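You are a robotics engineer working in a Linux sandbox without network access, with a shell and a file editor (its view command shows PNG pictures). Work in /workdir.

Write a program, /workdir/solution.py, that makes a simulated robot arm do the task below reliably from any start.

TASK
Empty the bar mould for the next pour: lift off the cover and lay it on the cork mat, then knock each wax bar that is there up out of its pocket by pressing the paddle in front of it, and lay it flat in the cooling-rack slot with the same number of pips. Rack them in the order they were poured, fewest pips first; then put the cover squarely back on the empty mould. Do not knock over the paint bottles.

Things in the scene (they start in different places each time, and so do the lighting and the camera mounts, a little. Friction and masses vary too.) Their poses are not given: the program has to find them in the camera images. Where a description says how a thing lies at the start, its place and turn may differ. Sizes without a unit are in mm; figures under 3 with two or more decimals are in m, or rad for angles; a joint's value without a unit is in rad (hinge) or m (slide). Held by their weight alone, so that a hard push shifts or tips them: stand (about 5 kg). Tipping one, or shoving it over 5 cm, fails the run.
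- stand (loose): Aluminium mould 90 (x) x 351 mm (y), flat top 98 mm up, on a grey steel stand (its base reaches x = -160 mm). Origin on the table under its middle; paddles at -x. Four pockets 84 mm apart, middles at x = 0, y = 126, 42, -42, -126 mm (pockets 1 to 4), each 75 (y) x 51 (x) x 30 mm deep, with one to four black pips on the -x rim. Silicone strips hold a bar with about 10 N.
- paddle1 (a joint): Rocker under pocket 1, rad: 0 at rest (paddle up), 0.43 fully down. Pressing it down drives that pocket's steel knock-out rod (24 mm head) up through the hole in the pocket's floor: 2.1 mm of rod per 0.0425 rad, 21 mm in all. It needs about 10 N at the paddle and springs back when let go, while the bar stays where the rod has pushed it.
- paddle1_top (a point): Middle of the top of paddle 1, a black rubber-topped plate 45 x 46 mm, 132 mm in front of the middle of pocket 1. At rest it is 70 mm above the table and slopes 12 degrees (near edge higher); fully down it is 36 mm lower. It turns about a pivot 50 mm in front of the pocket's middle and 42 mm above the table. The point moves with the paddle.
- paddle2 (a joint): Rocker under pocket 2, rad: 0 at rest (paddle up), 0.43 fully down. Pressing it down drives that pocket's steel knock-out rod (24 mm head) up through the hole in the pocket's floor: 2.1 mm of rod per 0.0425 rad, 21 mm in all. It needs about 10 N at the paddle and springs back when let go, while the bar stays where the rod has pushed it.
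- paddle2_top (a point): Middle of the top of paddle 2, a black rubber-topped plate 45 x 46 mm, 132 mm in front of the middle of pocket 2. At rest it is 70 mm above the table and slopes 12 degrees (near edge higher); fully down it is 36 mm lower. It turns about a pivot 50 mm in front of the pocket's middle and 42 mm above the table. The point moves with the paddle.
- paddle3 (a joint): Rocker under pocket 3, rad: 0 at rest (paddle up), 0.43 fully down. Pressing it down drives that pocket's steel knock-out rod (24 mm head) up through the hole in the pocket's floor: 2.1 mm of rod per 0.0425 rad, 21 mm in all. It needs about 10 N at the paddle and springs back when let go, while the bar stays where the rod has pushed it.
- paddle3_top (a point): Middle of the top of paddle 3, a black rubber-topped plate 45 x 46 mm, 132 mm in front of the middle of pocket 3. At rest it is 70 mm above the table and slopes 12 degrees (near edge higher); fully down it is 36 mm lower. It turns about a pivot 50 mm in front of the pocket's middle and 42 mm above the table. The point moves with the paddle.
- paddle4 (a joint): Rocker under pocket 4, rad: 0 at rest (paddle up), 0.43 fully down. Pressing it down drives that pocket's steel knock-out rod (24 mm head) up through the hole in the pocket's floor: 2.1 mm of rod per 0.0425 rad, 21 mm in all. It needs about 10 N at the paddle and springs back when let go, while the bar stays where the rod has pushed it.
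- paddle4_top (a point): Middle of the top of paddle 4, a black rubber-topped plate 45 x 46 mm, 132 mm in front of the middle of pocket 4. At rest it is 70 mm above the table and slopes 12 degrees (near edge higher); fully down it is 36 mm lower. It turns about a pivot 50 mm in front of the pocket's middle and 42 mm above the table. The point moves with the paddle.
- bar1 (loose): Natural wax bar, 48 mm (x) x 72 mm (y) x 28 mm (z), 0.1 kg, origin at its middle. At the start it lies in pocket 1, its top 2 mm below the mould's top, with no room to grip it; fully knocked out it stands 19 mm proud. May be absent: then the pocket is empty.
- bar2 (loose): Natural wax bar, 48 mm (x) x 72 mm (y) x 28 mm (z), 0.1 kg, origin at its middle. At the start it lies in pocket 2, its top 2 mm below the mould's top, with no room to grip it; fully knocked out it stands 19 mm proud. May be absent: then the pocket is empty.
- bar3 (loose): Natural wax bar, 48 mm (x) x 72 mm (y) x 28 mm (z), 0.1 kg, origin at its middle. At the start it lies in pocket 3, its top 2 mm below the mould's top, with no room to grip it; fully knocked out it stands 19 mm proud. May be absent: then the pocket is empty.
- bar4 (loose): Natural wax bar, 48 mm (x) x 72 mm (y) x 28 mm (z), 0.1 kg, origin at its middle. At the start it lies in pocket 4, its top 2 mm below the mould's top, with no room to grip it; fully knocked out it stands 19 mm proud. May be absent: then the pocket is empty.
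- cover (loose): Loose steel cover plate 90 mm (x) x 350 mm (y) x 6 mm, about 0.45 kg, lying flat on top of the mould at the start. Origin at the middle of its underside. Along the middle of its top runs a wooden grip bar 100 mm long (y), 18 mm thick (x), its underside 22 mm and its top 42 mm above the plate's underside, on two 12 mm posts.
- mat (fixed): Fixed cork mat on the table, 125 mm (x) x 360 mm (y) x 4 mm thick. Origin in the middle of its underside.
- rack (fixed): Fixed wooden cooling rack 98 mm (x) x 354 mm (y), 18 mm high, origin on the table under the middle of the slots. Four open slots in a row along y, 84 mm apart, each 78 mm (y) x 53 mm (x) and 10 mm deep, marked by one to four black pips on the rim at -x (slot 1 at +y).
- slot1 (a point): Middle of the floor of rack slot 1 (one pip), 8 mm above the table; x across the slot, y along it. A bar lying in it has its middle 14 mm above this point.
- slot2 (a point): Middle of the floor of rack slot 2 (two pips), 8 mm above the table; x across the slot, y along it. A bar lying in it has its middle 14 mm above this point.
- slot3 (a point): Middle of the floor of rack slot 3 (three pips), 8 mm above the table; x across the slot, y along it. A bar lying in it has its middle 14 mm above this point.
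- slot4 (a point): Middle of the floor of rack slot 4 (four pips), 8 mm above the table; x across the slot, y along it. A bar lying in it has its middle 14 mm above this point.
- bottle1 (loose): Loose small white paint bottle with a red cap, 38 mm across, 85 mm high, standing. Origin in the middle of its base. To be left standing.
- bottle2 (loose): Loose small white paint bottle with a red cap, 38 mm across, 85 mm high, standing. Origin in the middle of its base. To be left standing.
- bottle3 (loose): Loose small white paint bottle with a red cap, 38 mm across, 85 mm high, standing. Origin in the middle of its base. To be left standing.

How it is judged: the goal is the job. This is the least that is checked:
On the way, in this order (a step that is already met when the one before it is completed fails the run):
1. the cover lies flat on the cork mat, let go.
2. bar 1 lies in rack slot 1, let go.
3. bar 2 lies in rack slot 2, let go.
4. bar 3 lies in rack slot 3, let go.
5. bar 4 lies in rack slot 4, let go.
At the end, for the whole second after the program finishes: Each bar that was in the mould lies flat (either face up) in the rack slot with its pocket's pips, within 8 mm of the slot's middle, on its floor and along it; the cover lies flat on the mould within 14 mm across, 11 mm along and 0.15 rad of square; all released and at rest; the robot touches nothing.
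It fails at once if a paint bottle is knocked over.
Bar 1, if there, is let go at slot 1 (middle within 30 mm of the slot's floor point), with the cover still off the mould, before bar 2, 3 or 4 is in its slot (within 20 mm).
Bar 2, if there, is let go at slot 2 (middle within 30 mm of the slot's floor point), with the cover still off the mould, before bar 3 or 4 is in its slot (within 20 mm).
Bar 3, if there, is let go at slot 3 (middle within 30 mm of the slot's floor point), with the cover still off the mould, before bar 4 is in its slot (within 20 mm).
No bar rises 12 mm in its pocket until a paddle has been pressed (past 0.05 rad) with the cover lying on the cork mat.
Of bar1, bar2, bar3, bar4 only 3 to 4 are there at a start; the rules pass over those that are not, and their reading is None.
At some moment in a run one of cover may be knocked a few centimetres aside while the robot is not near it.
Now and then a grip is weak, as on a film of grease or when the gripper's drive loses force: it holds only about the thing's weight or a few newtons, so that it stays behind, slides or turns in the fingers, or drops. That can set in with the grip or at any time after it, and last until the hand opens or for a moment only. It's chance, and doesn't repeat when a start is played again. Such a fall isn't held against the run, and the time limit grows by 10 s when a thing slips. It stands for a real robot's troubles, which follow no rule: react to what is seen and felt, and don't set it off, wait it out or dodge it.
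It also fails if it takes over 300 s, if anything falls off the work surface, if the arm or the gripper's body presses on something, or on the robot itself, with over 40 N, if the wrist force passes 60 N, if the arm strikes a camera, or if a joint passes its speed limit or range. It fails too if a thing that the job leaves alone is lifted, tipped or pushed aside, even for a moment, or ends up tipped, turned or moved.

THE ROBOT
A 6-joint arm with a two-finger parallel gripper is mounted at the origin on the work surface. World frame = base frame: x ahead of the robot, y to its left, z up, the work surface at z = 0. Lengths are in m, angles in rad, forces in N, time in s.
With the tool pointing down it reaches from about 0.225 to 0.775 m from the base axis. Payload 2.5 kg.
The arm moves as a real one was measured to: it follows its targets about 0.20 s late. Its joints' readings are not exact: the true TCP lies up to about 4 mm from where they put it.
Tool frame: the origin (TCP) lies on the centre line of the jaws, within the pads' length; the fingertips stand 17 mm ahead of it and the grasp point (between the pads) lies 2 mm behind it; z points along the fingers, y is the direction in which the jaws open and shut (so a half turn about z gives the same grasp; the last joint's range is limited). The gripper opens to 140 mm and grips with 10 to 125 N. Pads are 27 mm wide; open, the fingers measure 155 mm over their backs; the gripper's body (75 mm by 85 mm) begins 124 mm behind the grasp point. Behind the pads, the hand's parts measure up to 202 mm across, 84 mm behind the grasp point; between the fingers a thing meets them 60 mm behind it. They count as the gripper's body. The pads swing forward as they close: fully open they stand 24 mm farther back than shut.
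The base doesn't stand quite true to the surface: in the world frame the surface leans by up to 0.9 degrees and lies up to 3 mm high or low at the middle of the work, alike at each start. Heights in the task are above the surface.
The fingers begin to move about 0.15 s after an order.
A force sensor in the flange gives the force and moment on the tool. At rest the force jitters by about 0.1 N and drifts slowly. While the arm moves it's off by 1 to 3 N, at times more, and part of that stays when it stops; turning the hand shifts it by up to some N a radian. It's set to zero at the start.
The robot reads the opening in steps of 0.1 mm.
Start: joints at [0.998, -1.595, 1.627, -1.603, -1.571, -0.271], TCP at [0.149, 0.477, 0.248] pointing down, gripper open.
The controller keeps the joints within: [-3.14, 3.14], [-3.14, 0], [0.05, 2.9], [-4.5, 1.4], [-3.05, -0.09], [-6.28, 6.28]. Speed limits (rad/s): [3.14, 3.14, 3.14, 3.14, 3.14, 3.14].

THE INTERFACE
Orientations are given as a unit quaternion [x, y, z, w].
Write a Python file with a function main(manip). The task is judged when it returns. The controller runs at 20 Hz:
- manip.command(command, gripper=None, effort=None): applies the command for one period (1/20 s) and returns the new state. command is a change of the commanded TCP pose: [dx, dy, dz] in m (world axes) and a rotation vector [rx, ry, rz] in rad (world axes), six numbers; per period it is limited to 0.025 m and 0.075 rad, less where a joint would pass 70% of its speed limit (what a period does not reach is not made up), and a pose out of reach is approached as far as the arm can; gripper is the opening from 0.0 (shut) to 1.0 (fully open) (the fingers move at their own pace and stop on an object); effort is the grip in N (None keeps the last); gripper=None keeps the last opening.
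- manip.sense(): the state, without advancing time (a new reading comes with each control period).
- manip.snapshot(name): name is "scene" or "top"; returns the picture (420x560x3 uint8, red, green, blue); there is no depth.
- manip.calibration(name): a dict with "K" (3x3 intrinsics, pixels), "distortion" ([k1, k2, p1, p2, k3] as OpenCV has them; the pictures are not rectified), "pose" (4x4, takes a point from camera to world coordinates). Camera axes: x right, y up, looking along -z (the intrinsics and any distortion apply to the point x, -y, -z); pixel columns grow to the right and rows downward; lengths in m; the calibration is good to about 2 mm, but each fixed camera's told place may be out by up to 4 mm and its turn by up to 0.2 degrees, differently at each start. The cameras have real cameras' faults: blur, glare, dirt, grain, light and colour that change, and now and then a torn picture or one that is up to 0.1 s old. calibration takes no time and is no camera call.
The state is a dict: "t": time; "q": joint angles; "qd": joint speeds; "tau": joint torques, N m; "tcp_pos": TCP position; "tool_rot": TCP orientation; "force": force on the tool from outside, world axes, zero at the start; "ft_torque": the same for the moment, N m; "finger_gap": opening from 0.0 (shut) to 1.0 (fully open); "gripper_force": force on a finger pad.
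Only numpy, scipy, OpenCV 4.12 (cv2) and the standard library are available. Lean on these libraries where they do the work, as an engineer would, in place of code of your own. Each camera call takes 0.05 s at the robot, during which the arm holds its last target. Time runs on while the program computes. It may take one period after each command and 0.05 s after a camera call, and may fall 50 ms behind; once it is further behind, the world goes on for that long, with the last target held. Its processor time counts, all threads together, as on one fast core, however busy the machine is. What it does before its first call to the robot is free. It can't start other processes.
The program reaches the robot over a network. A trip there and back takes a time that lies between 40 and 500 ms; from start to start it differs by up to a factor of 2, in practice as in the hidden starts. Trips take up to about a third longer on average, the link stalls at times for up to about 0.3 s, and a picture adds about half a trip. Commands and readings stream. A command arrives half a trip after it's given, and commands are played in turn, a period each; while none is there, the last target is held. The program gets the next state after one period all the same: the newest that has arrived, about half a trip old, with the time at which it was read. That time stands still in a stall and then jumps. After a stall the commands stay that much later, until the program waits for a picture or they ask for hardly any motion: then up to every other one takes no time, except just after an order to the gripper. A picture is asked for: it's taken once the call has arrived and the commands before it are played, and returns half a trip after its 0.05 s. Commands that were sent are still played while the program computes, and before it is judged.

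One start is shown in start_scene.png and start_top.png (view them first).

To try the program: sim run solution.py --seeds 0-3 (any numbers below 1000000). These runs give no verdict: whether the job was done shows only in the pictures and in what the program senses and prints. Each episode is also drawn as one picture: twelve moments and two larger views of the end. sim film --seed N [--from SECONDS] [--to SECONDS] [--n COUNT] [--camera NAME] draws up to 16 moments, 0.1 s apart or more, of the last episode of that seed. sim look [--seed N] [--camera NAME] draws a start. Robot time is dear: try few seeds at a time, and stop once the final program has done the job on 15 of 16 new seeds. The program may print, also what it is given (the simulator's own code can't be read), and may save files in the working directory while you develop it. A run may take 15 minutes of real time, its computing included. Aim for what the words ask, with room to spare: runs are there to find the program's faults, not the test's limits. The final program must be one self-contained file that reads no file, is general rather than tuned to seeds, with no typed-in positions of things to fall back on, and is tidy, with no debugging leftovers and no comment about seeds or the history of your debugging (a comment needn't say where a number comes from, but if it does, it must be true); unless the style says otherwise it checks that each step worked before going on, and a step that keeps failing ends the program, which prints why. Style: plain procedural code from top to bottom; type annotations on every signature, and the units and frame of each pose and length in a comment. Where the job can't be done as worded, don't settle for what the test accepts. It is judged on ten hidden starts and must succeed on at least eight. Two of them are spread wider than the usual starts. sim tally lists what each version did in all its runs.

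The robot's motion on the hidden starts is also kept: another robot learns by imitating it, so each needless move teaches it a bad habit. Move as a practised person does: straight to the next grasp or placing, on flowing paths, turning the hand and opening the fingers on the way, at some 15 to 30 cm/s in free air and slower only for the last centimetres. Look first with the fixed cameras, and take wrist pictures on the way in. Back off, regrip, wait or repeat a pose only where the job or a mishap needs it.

```bash
cd /workdir; ls -la; sim --help; which python python3; python3 -c "import cv2,scipy,numpy;print(cv2.__version__,scipy.__version__,numpy.__version__)"; nproc
```

View /workdir/start_scene.png

View /workdir/start_top.png

```text
total 544
drwxr-xr-x  3 agent agent   4096 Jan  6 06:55 .
drwxr-xr-x 23 root  root    4096 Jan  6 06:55 ..
drwxr-xr-x  2 agent agent   4096 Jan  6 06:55 pics
-rw-r--r--  1 agent agent 322272 Jan  1  1970 start_scene.png
-rw-r--r--  1 agent agent 219218 Jan  1  1970 start_top.png
usage: sim [-h] {run,look,film,tally} ...

positional arguments:
  {run,look,film,tally}

options:
  -h, --help            show this help message and exit
/bin/python
/bin/python3
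4.12.0 1.16.1 2.3.5
4
```

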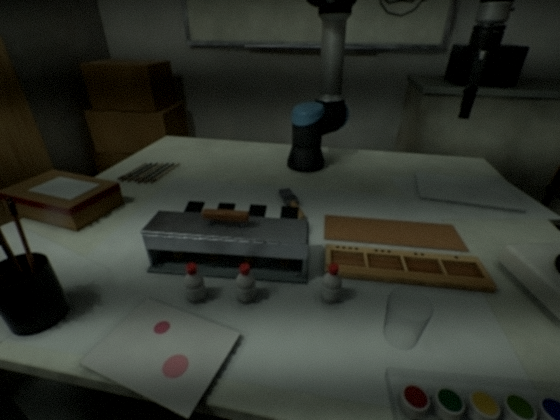

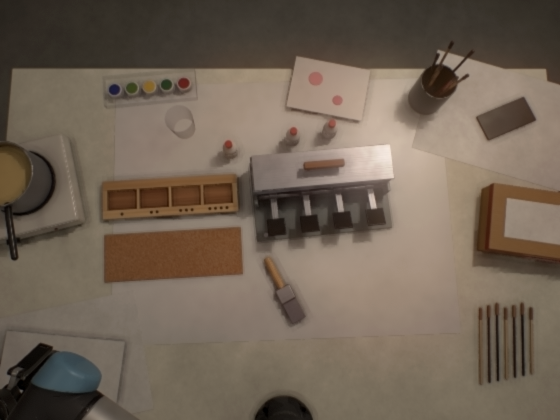

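```bash
cd /workdir; for c in run look film tally; do sim $c --help; done; ls pics; sim tally; for s in 0 1 2 3 4 5; do sim look --seed $s --camera top; done; ls pics
```

```text
usage: sim run [-h] [--seeds SEEDS] [--film] program

positional arguments:
  program

options:
  -h, --help     show this help message and exit
  --seeds SEEDS
  --film
usage: sim look [-h] [--seed SEED] [--camera CAMERA]

options:
  -h, --help       show this help message and exit
  --seed SEED
  --camera CAMERA
usage: sim film [-h] [--seed SEED] [--from START] [--to STOP] [--n N]
                [--camera CAMERA]

options:
  -h, --help       show this help message and exit
  --seed SEED
  --from START
  --to STOP
  --n N
  --camera CAMERA
usage: sim tally [-h] [program]

positional arguments:
  program

options:
  -h, --help  show this help message and exit
no runs yet
picture: /workdir/pics/look_1.png
picture: /workdir/pics/look_2.png
picture: /workdir/pics/look_3.png
picture: /workdir/pics/look_4.png
picture: /workdir/pics/look_5.png
picture: /workdir/pics/look_6.png
look_1.png
look_2.png
look_3.png
look_4.png
look_5.png
look_6.png
```

```bash
cd /workdir; python -c "
import cv2,numpy as np
im=[cv2.imread(f'pics/look_{i}.png') for i in range(1,7)]
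print(im[0].shape)
cv2.imwrite('m.png',np.vstack([np.hstack(im[:3]),np.hstack(im[3:])]))"
```

View /workdir/m.png

```text
(420, 560, 3)
```

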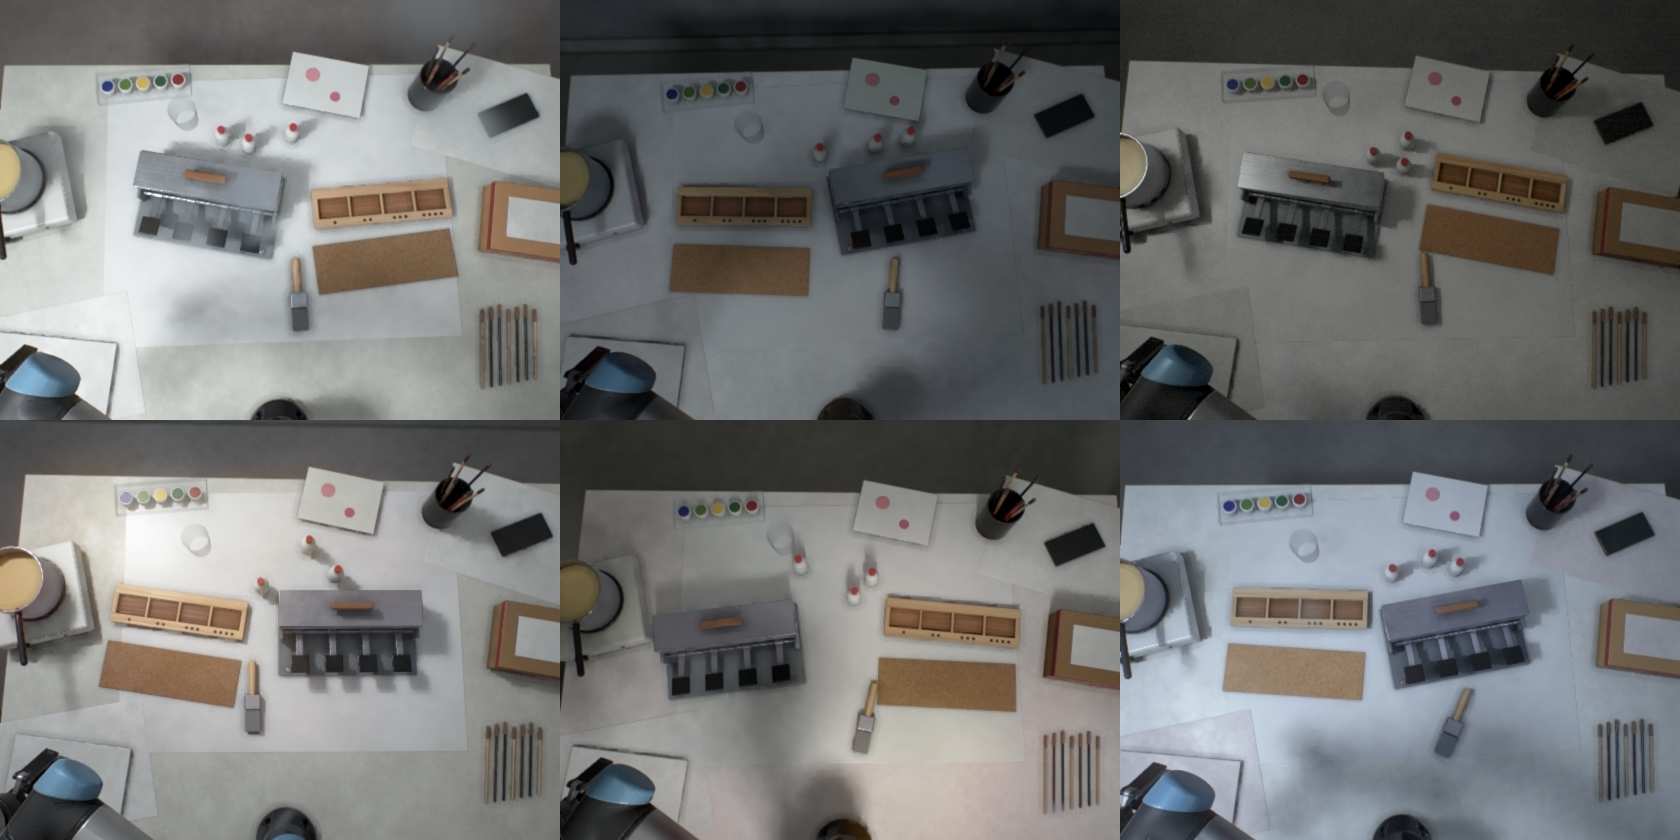

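```bash
mkdir -p /workdir/dev /workdir/data; cd /workdir; cat > dev/cap.py <<'E'
import numpy as np, pickle, os, time
def main(manip):
    d={'cal':{n:manip.calibration(n) for n in('top','scene')},'s':manip.sense(),'im':{'top':[],'scene':[]}}
    ts=[]
    for k in range(2):
        for n in('top','scene'):
            d['im'][n].append(manip.snapshot(n)); ts.append(manip.sense()['t'])
    for k in range(6): ts.append(manip.command([0]*6)['t'])
    i=0
    while os.path.exists(f'/workdir/data/cap{i}.pkl'): i+=1
    pickle.dump(d,open(f'/workdir/data/cap{i}.pkl','wb'))
    print(i,np.round(ts,3))
    if i==0: print(d['cal'],d['s'])
E
time sim run dev/cap.py --seeds 0; time sim run dev/cap.py --seeds 1-3; ls data pics
```

```text
seed 0: ran (2.46 s)
  peaks (forces smoothed over 0.04 s; joint_speed as a share of its limit): {'wrist_N': 0.02, 'joint_speed': 0.0}
  printed:
    0 [0.142 0.367 0.558 0.717 0.792 0.85  0.892 0.942 1.    1.042]
    {'top': {'K': array([[472.15,   0.  , 279.5 ],
           [  0.  , 472.15, 209.5 ],
           [  0.  ,   0.  ,   1.  ]]), 'distortion': array([0., 0., 0., 0., 0.]), 'pose': array([[-0.00592352,  0.98657366, -0.16320947,  0.3471668 ],
           [-0.99989281, -0.00365813,  0.0141773 ,  0.01439577],
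           [ 0.01338991,  0.16327595,  0.98648957,  1.21548487],
           [ 0.        ,  0.        ,  0.        ,  1.        ]])}, 'scene': {'K': array([[305.87666667,   0.        , 279.66333333],
           [  0.        , 305.87666667, 215.77666667],
           [  0.        ,   0.        ,   1.        ]]), 'distortion': array([0., 0., 0., 0., 0.]), 'pose': array([[-0.14691004, -0.53584698,  0.83143578,  1.15491065],
           [ 0.98913097, -0.07438851,  0.1268317 ,  0.10892653],
           [-0.00611311,  0.84103173,  0.54095126,  0.48678113],
           [ 0.        ,  0.        ,  0.        ,  1.        ]])}} {'t': 0.0, 'q': array([ 0.997692, -1.5945  ,  1.6272  , -1.6035  , -1.5708  , -0.271308]), 'qd': array([ 0.00079831, -0.00065905, -0.00215109, -0.00062145, -0.00163077,
           -0.00028807]), 'tau': array([ 1.15179464e-01, -2.20561146e+01, -2.37333573e+01, -2.68485330e+00,
            2.31281856e-02,  9.31143715e-03]), 'tcp_pos': array([0.14861978, 0.47741028, 0.24819886]), 'tool_rot': array([8.05368185e-01, 5.92774904e-01, 2.36926764e-06, 1.06432547e-06]), 'force': array([0., 0., 0.]), 'ft_torque': array([-7.17702453e-05, -1.00983028e-03,  6.10856838e-04]), 'gripper_force': 0.0, 'finger_gap': 1.0004285714285712}
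seed 0 drawn, picture: /workdir/pics/film_1_0.png
1 run
seed 1: ran (2.45 s)
  peaks (forces smoothed over 0.04 s; joint_speed as a share of its limit): {'wrist_N': 0.02, 'joint_speed': 0.0}
  printed:
    2 [0.142 0.35  0.558 0.742 0.783 0.85  0.892 0.95  1.    1.033]
seed 2: ran (2.46 s)
  peaks (forces smoothed over 0.04 s; joint_speed as a share of its limit): {'wrist_N': 0.02, 'joint_speed': 0.0}
  printed:
    3 [0.225 0.383 0.575 0.758 0.808 0.858 0.908 0.95  1.008 1.058]
seed 3: ran (2.4 s)
  peaks (forces smoothed over 0.04 s; joint_speed as a share of its limit): {'wrist_N': 0.02, 'joint_speed': 0.0}
  printed:
    1 [0.133 0.317 0.517 0.692 0.742 0.792 0.842 0.883 0.942 0.992]
seed 1 drawn, picture: /workdir/pics/film_4_1.png
seed 2 drawn, picture: /workdir/pics/film_4_2.png
seed 3 drawn, picture: /workdir/pics/film_4_3.png
3 run
data:
cap0.pkl
cap1.pkl
cap2.pkl
cap3.pkl

pics:
film_1_0.png
film_4_1.png
film_4_2.png
film_4_3.png
look_1.png
look_2.png
look_3.png
look_4.png
look_5.png
look_6.png

real	0m5.905s
user	0m0.027s
sys	0m0.000s

real	0m6.562s
user	0m0.020s
sys	0m0.011s
```

```bash
cd /workdir; cat > dev/cap.py <<'E'
import numpy as np, pickle
def main(manip):
    d={'cal':{n:manip.calibration(n) for n in('top','scene')},'s':manip.sense(),'im':{'top':[],'scene':[]}}
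    ts=[]
    for k in range(2):
        for n in('top','scene'):
            d['im'][n].append(manip.snapshot(n)); ts.append(manip.sense()['t'])
    i=int(abs(d['cal']['top']['pose'][0,3])*1e7)%100000
    pickle.dump(d,open(f'/workdir/data/cap{i}.pkl','wb'))
    print('ID',i,np.round(ts,3),d['cal']['top']['pose'][:3,3].round(3),d['cal']['scene']['pose'][:3,3].round(3),d['cal']['scene']['distortion'],d['cal']['top']['K'][0,0])
E
sim run dev/cap.py --seeds 4-19 | grep -E "ID|ran"
python - <<'E'
import pickle,glob,cv2,numpy as np
fs=sorted(glob.glob('data/cap*.pkl'))
for n in('top','scene'):
    im=[pickle.load(open(f,'rb'))['im'][n][0][:,:,::-1] for f in fs]
    cv2.imwrite(f'm_{n}.png',np.vstack([np.hstack(im[i:i+4]) for i in range(0,20,4)]))
E
```

View /workdir/m_top.png

View /workdir/m_scene.png

```text
seed 4: ran (2.11 s)
    ID 26672 [0.158 0.342 0.542 0.758] [0.333 0.012 1.242] [1.171 0.123 0.473] [0. 0. 0. 0. 0.] 472.15000000000003
seed 5: ran (2.24 s)
    ID 9909 [0.117 0.5   0.683 0.892] [0.341 0.037 1.229] [1.16  0.095 0.474] [0. 0. 0. 0. 0.] 472.15000000000003
seed 6: ran (1.96 s)
    ID 90369 [0.133 0.292 0.45  0.617] [0.369 0.01  1.231] [1.156 0.101 0.48 ] [0. 0. 0. 0. 0.] 472.15000000000003
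seed 7: ran (1.85 s)
    ID 94077 [0.1   0.25  0.392 0.517] [0.329 0.016 1.222] [1.15  0.09  0.449] [0. 0. 0. 0. 0.] 472.15000000000003
seed 8: ran (1.94 s)
    ID 30224 [0.133 0.283 0.45  0.608] [0.363 0.034 1.232] [1.187 0.107 0.449] [0. 0. 0. 0. 0.] 472.15000000000003
seed 9: ran (1.91 s)
    ID 851 [0.125 0.267 0.417 0.575] [0.34  0.023 1.242] [1.164 0.115 0.46 ] [0. 0. 0. 0. 0.] 472.15000000000003
seed 10: ran (2.02 s)
    ID 76141 [0.15  0.308 0.492 0.675] [0.368 0.017 1.248] [1.158 0.112 0.471] [0. 0. 0. 0. 0.] 472.15000000000003
seed 11: ran (2.02 s)
    ID 90121 [0.142 0.317 0.483 0.683] [0.339 0.017 1.248] [1.15  0.125 0.473] [0. 0. 0. 0. 0.] 472.15000000000003
seed 12: ran (1.97 s)
    ID 16721 [0.125 0.3   0.458 0.633] [0.352 0.031 1.231] [1.162 0.113 0.484] [0. 0. 0. 0. 0.] 472.15000000000003
seed 13: ran (1.98 s)
    ID 52961 [0.108 0.3   0.483 0.642] [0.365 0.022 1.243] [1.18  0.108 0.477] [0. 0. 0. 0. 0.] 472.15000000000003
seed 14: ran (1.87 s)
    ID 24639 [0.125 0.267 0.392 0.542] [0.362 0.023 1.235] [1.174 0.097 0.467] [0. 0. 0. 0. 0.] 472.15000000000003
seed 15: ran (2.05 s)
    ID 73064 [0.15  0.342 0.525 0.7  ] [0.337 0.029 1.242] [1.158 0.084 0.461] [0. 0. 0. 0. 0.] 472.15000000000003
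seed 16: ran (1.95 s)
    ID 33727 [0.125 0.292 0.458 0.6  ] [0.343 0.002 1.239] [1.179 0.104 0.462] [0. 0. 0. 0. 0.] 472.15000000000003
seed 17: ran (2.14 s)
    ID 2066 [0.158 0.358 0.583 0.792] [0.37  0.036 1.228] [1.167 0.091 0.473] [0. 0. 0. 0. 0.] 472.15000000000003
seed 18: ran (2.11 s)
    ID 10839 [0.15  0.358 0.558 0.758] [0.351 0.008 1.242] [1.167 0.111 0.455] [0. 0. 0. 0. 0.] 472.15000000000003
seed 19: ran (2.24 s)
    ID 35817 [0.267 0.45  0.675 0.892] [0.364 0.016 1.237] [1.184 0.1   0.464] [0. 0. 0. 0. 0.] 472.15000000000003
```

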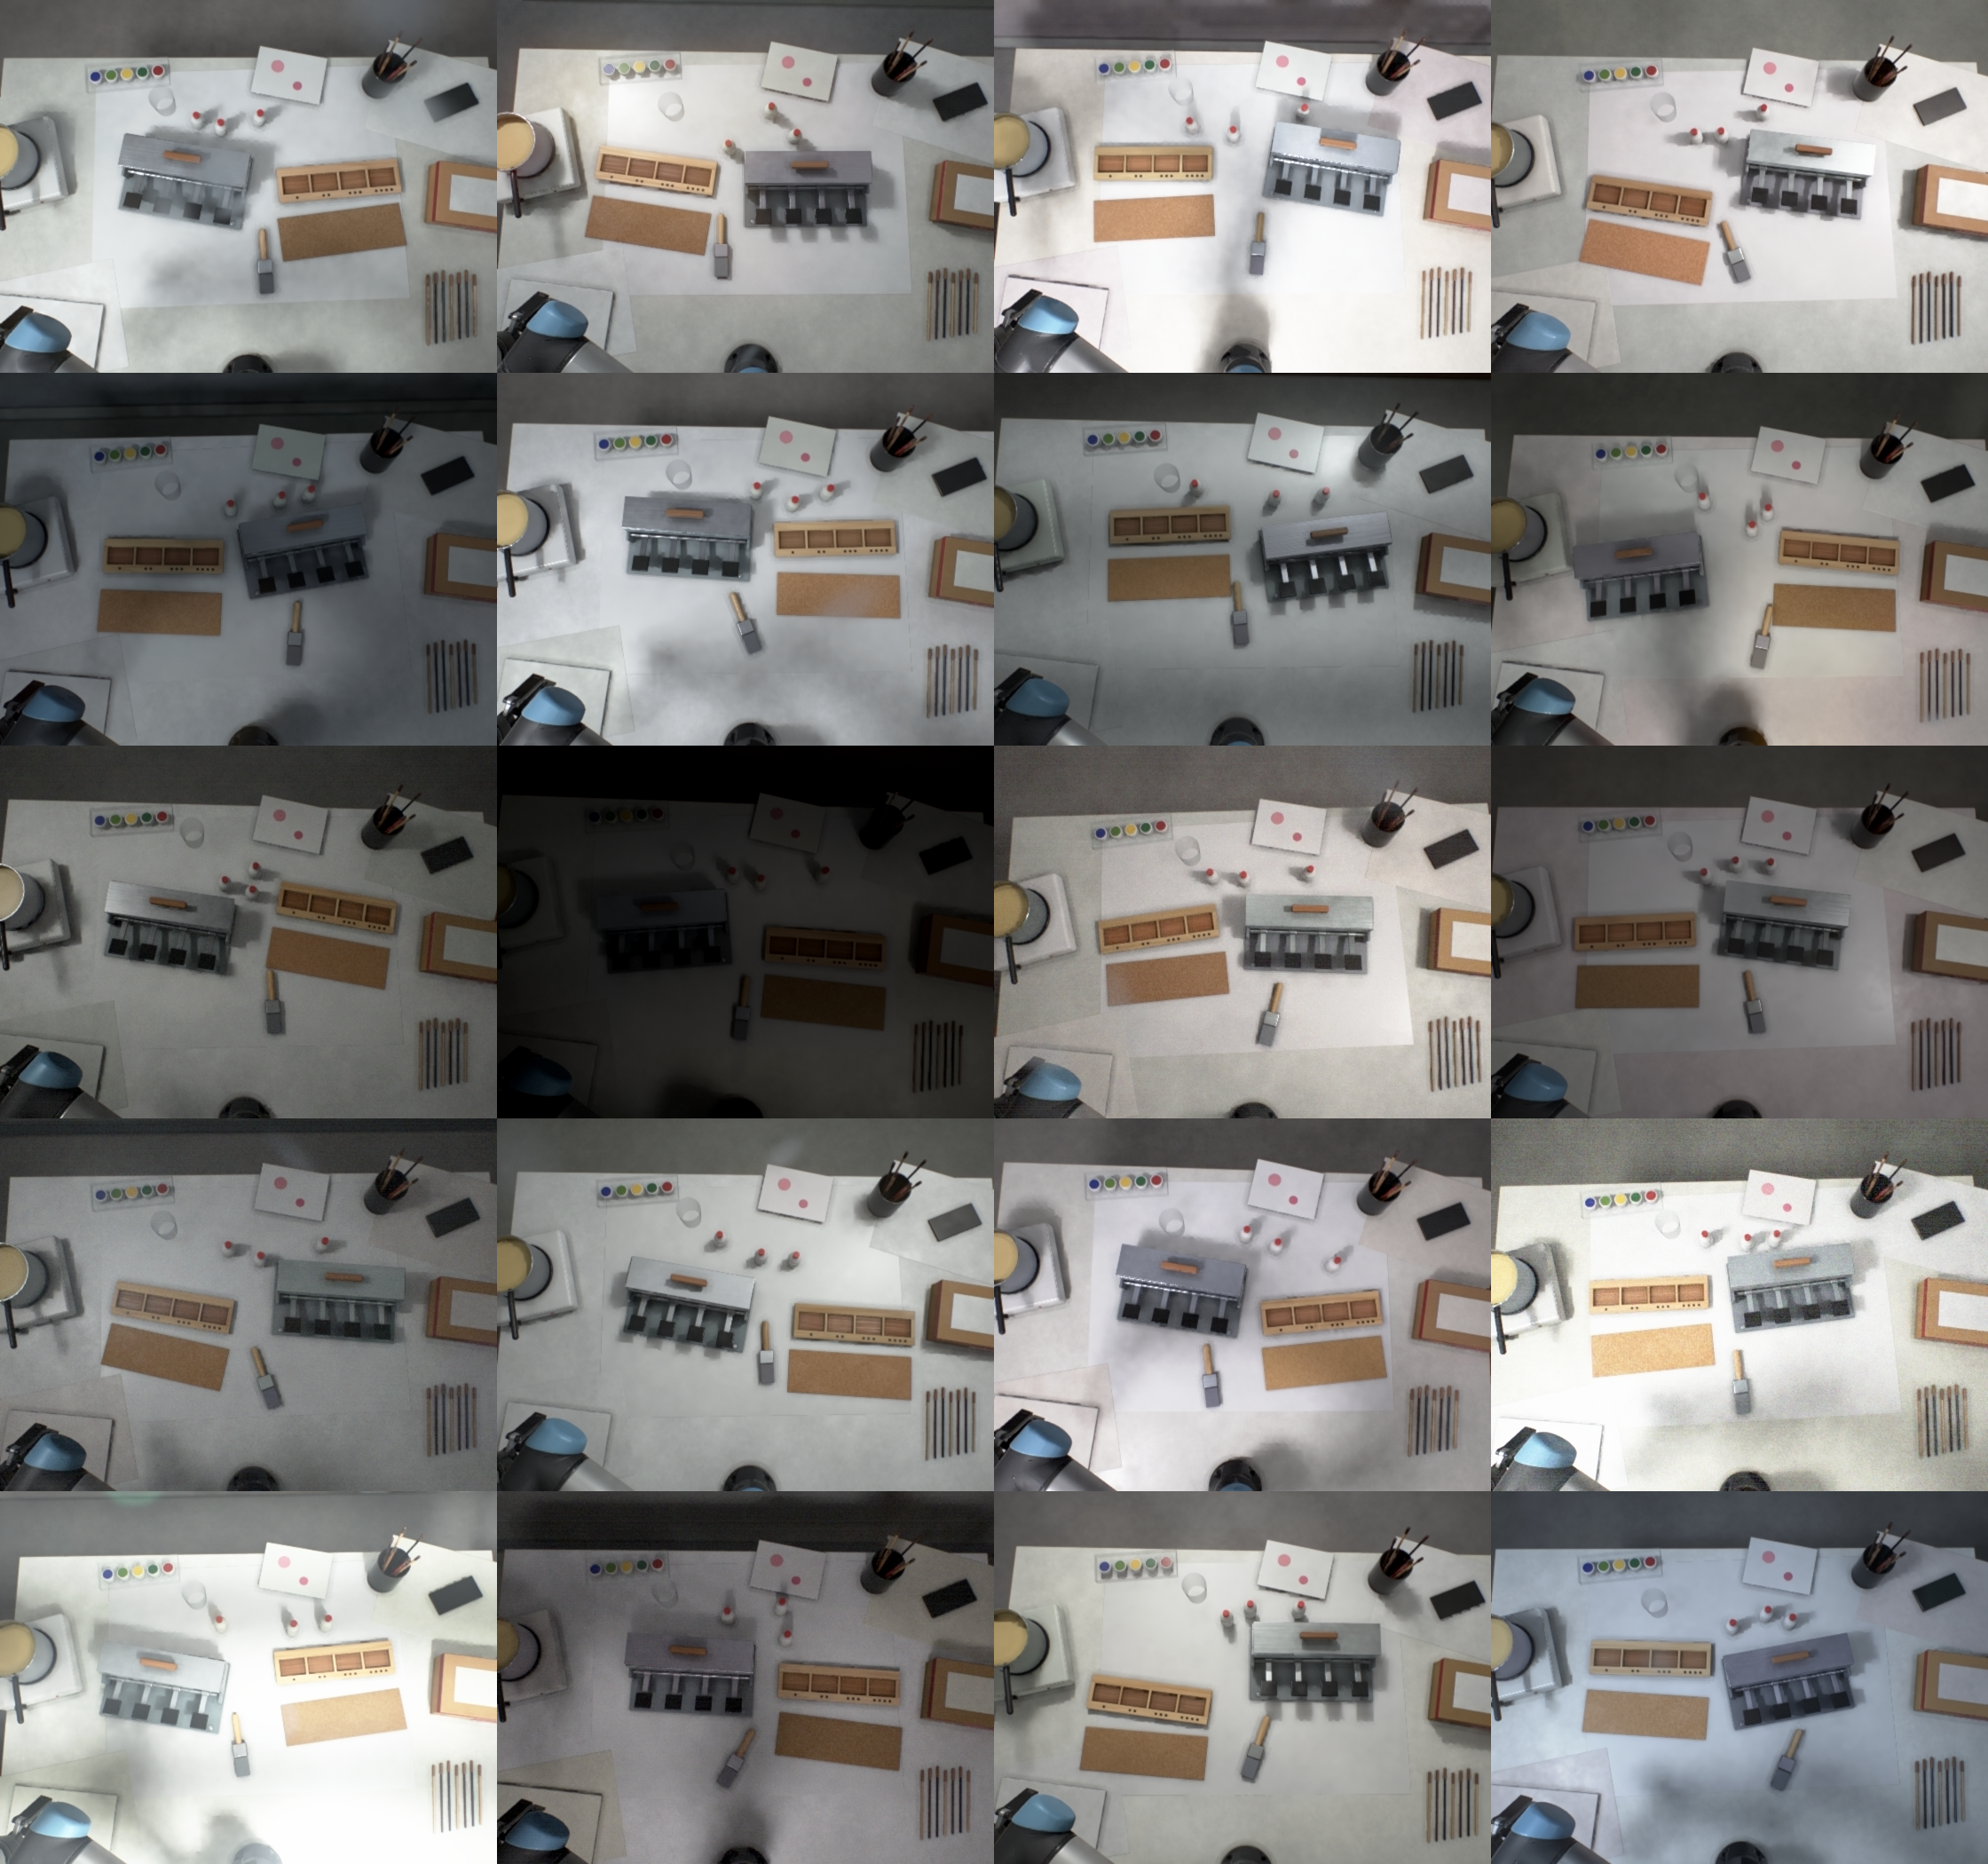

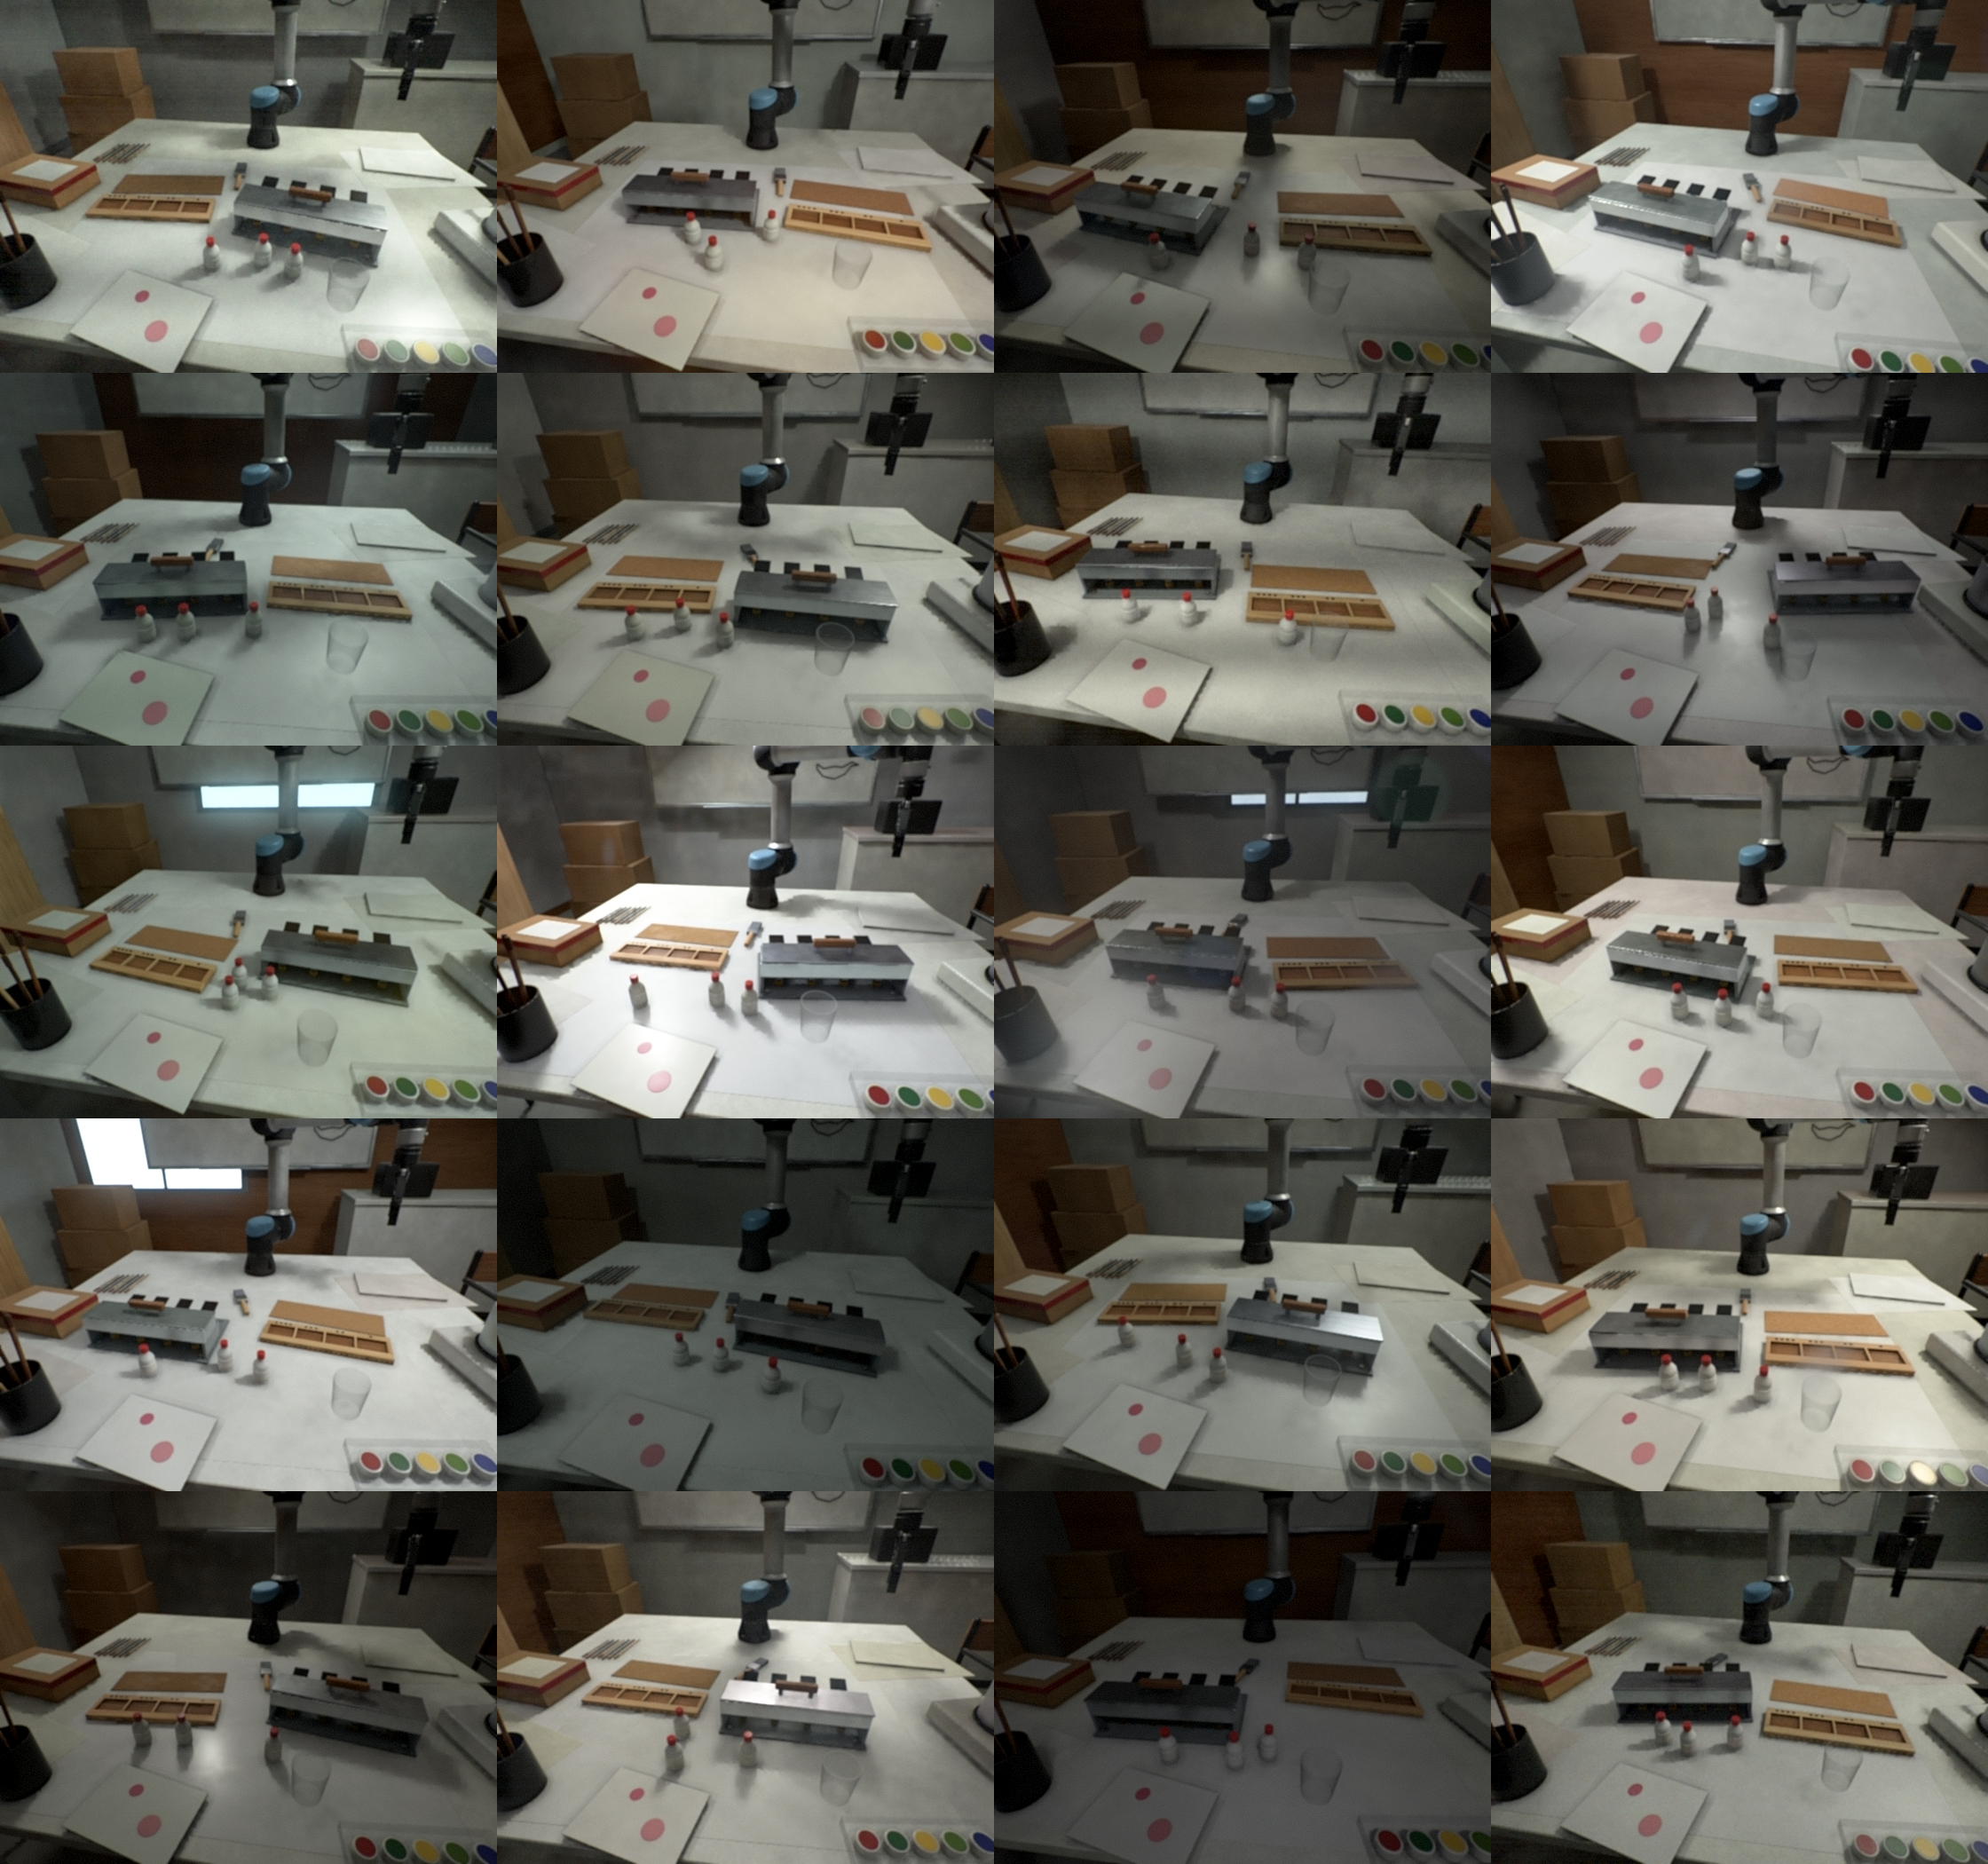

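```bash
cd /workdir; python - <<'E'
import pickle,glob,cv2,numpy as np
fs=sorted(glob.glob('data/cap*.pkl'));print(fs)
def n(im): 
    im=im.astype(float); return np.clip(im/np.percentile(im,90)*230,0,255).astype('uint8')
out=[]
for i in (0,9,16):
    d=pickle.load(open(fs[i],'rb'))
    a=n(d['im']['top'][0][120:310,90:480,::-1]); b=n(d['im']['scene'][0][170:320,90:500,::-1])
    out.append(np.hstack([cv2.resize(a,(1170,570),interpolation=cv2.INTER_CUBIC)]))
    if i==0: cv2.imwrite('z2.png',cv2.resize(b,None,fx=4,fy=4,interpolation=cv2.INTER_CUBIC))
cv2.imwrite('z.png',np.vstack(out))
E
```

View /workdir/z.png

View /workdir/z2.png

```text
['data/cap0.pkl', 'data/cap1.pkl', 'data/cap10839.pkl', 'data/cap16721.pkl', 'data/cap2.pkl', 'data/cap2066.pkl', 'data/cap24639.pkl', 'data/cap26672.pkl', 'data/cap3.pkl', 'data/cap30224.pkl', 'data/cap33727.pkl', 'data/cap35817.pkl', 'data/cap52961.pkl', 'data/cap73064.pkl', 'data/cap76141.pkl', 'data/cap851.pkl', 'data/cap90121.pkl', 'data/cap90369.pkl', 'data/cap94077.pkl', 'data/cap9909.pkl']
```

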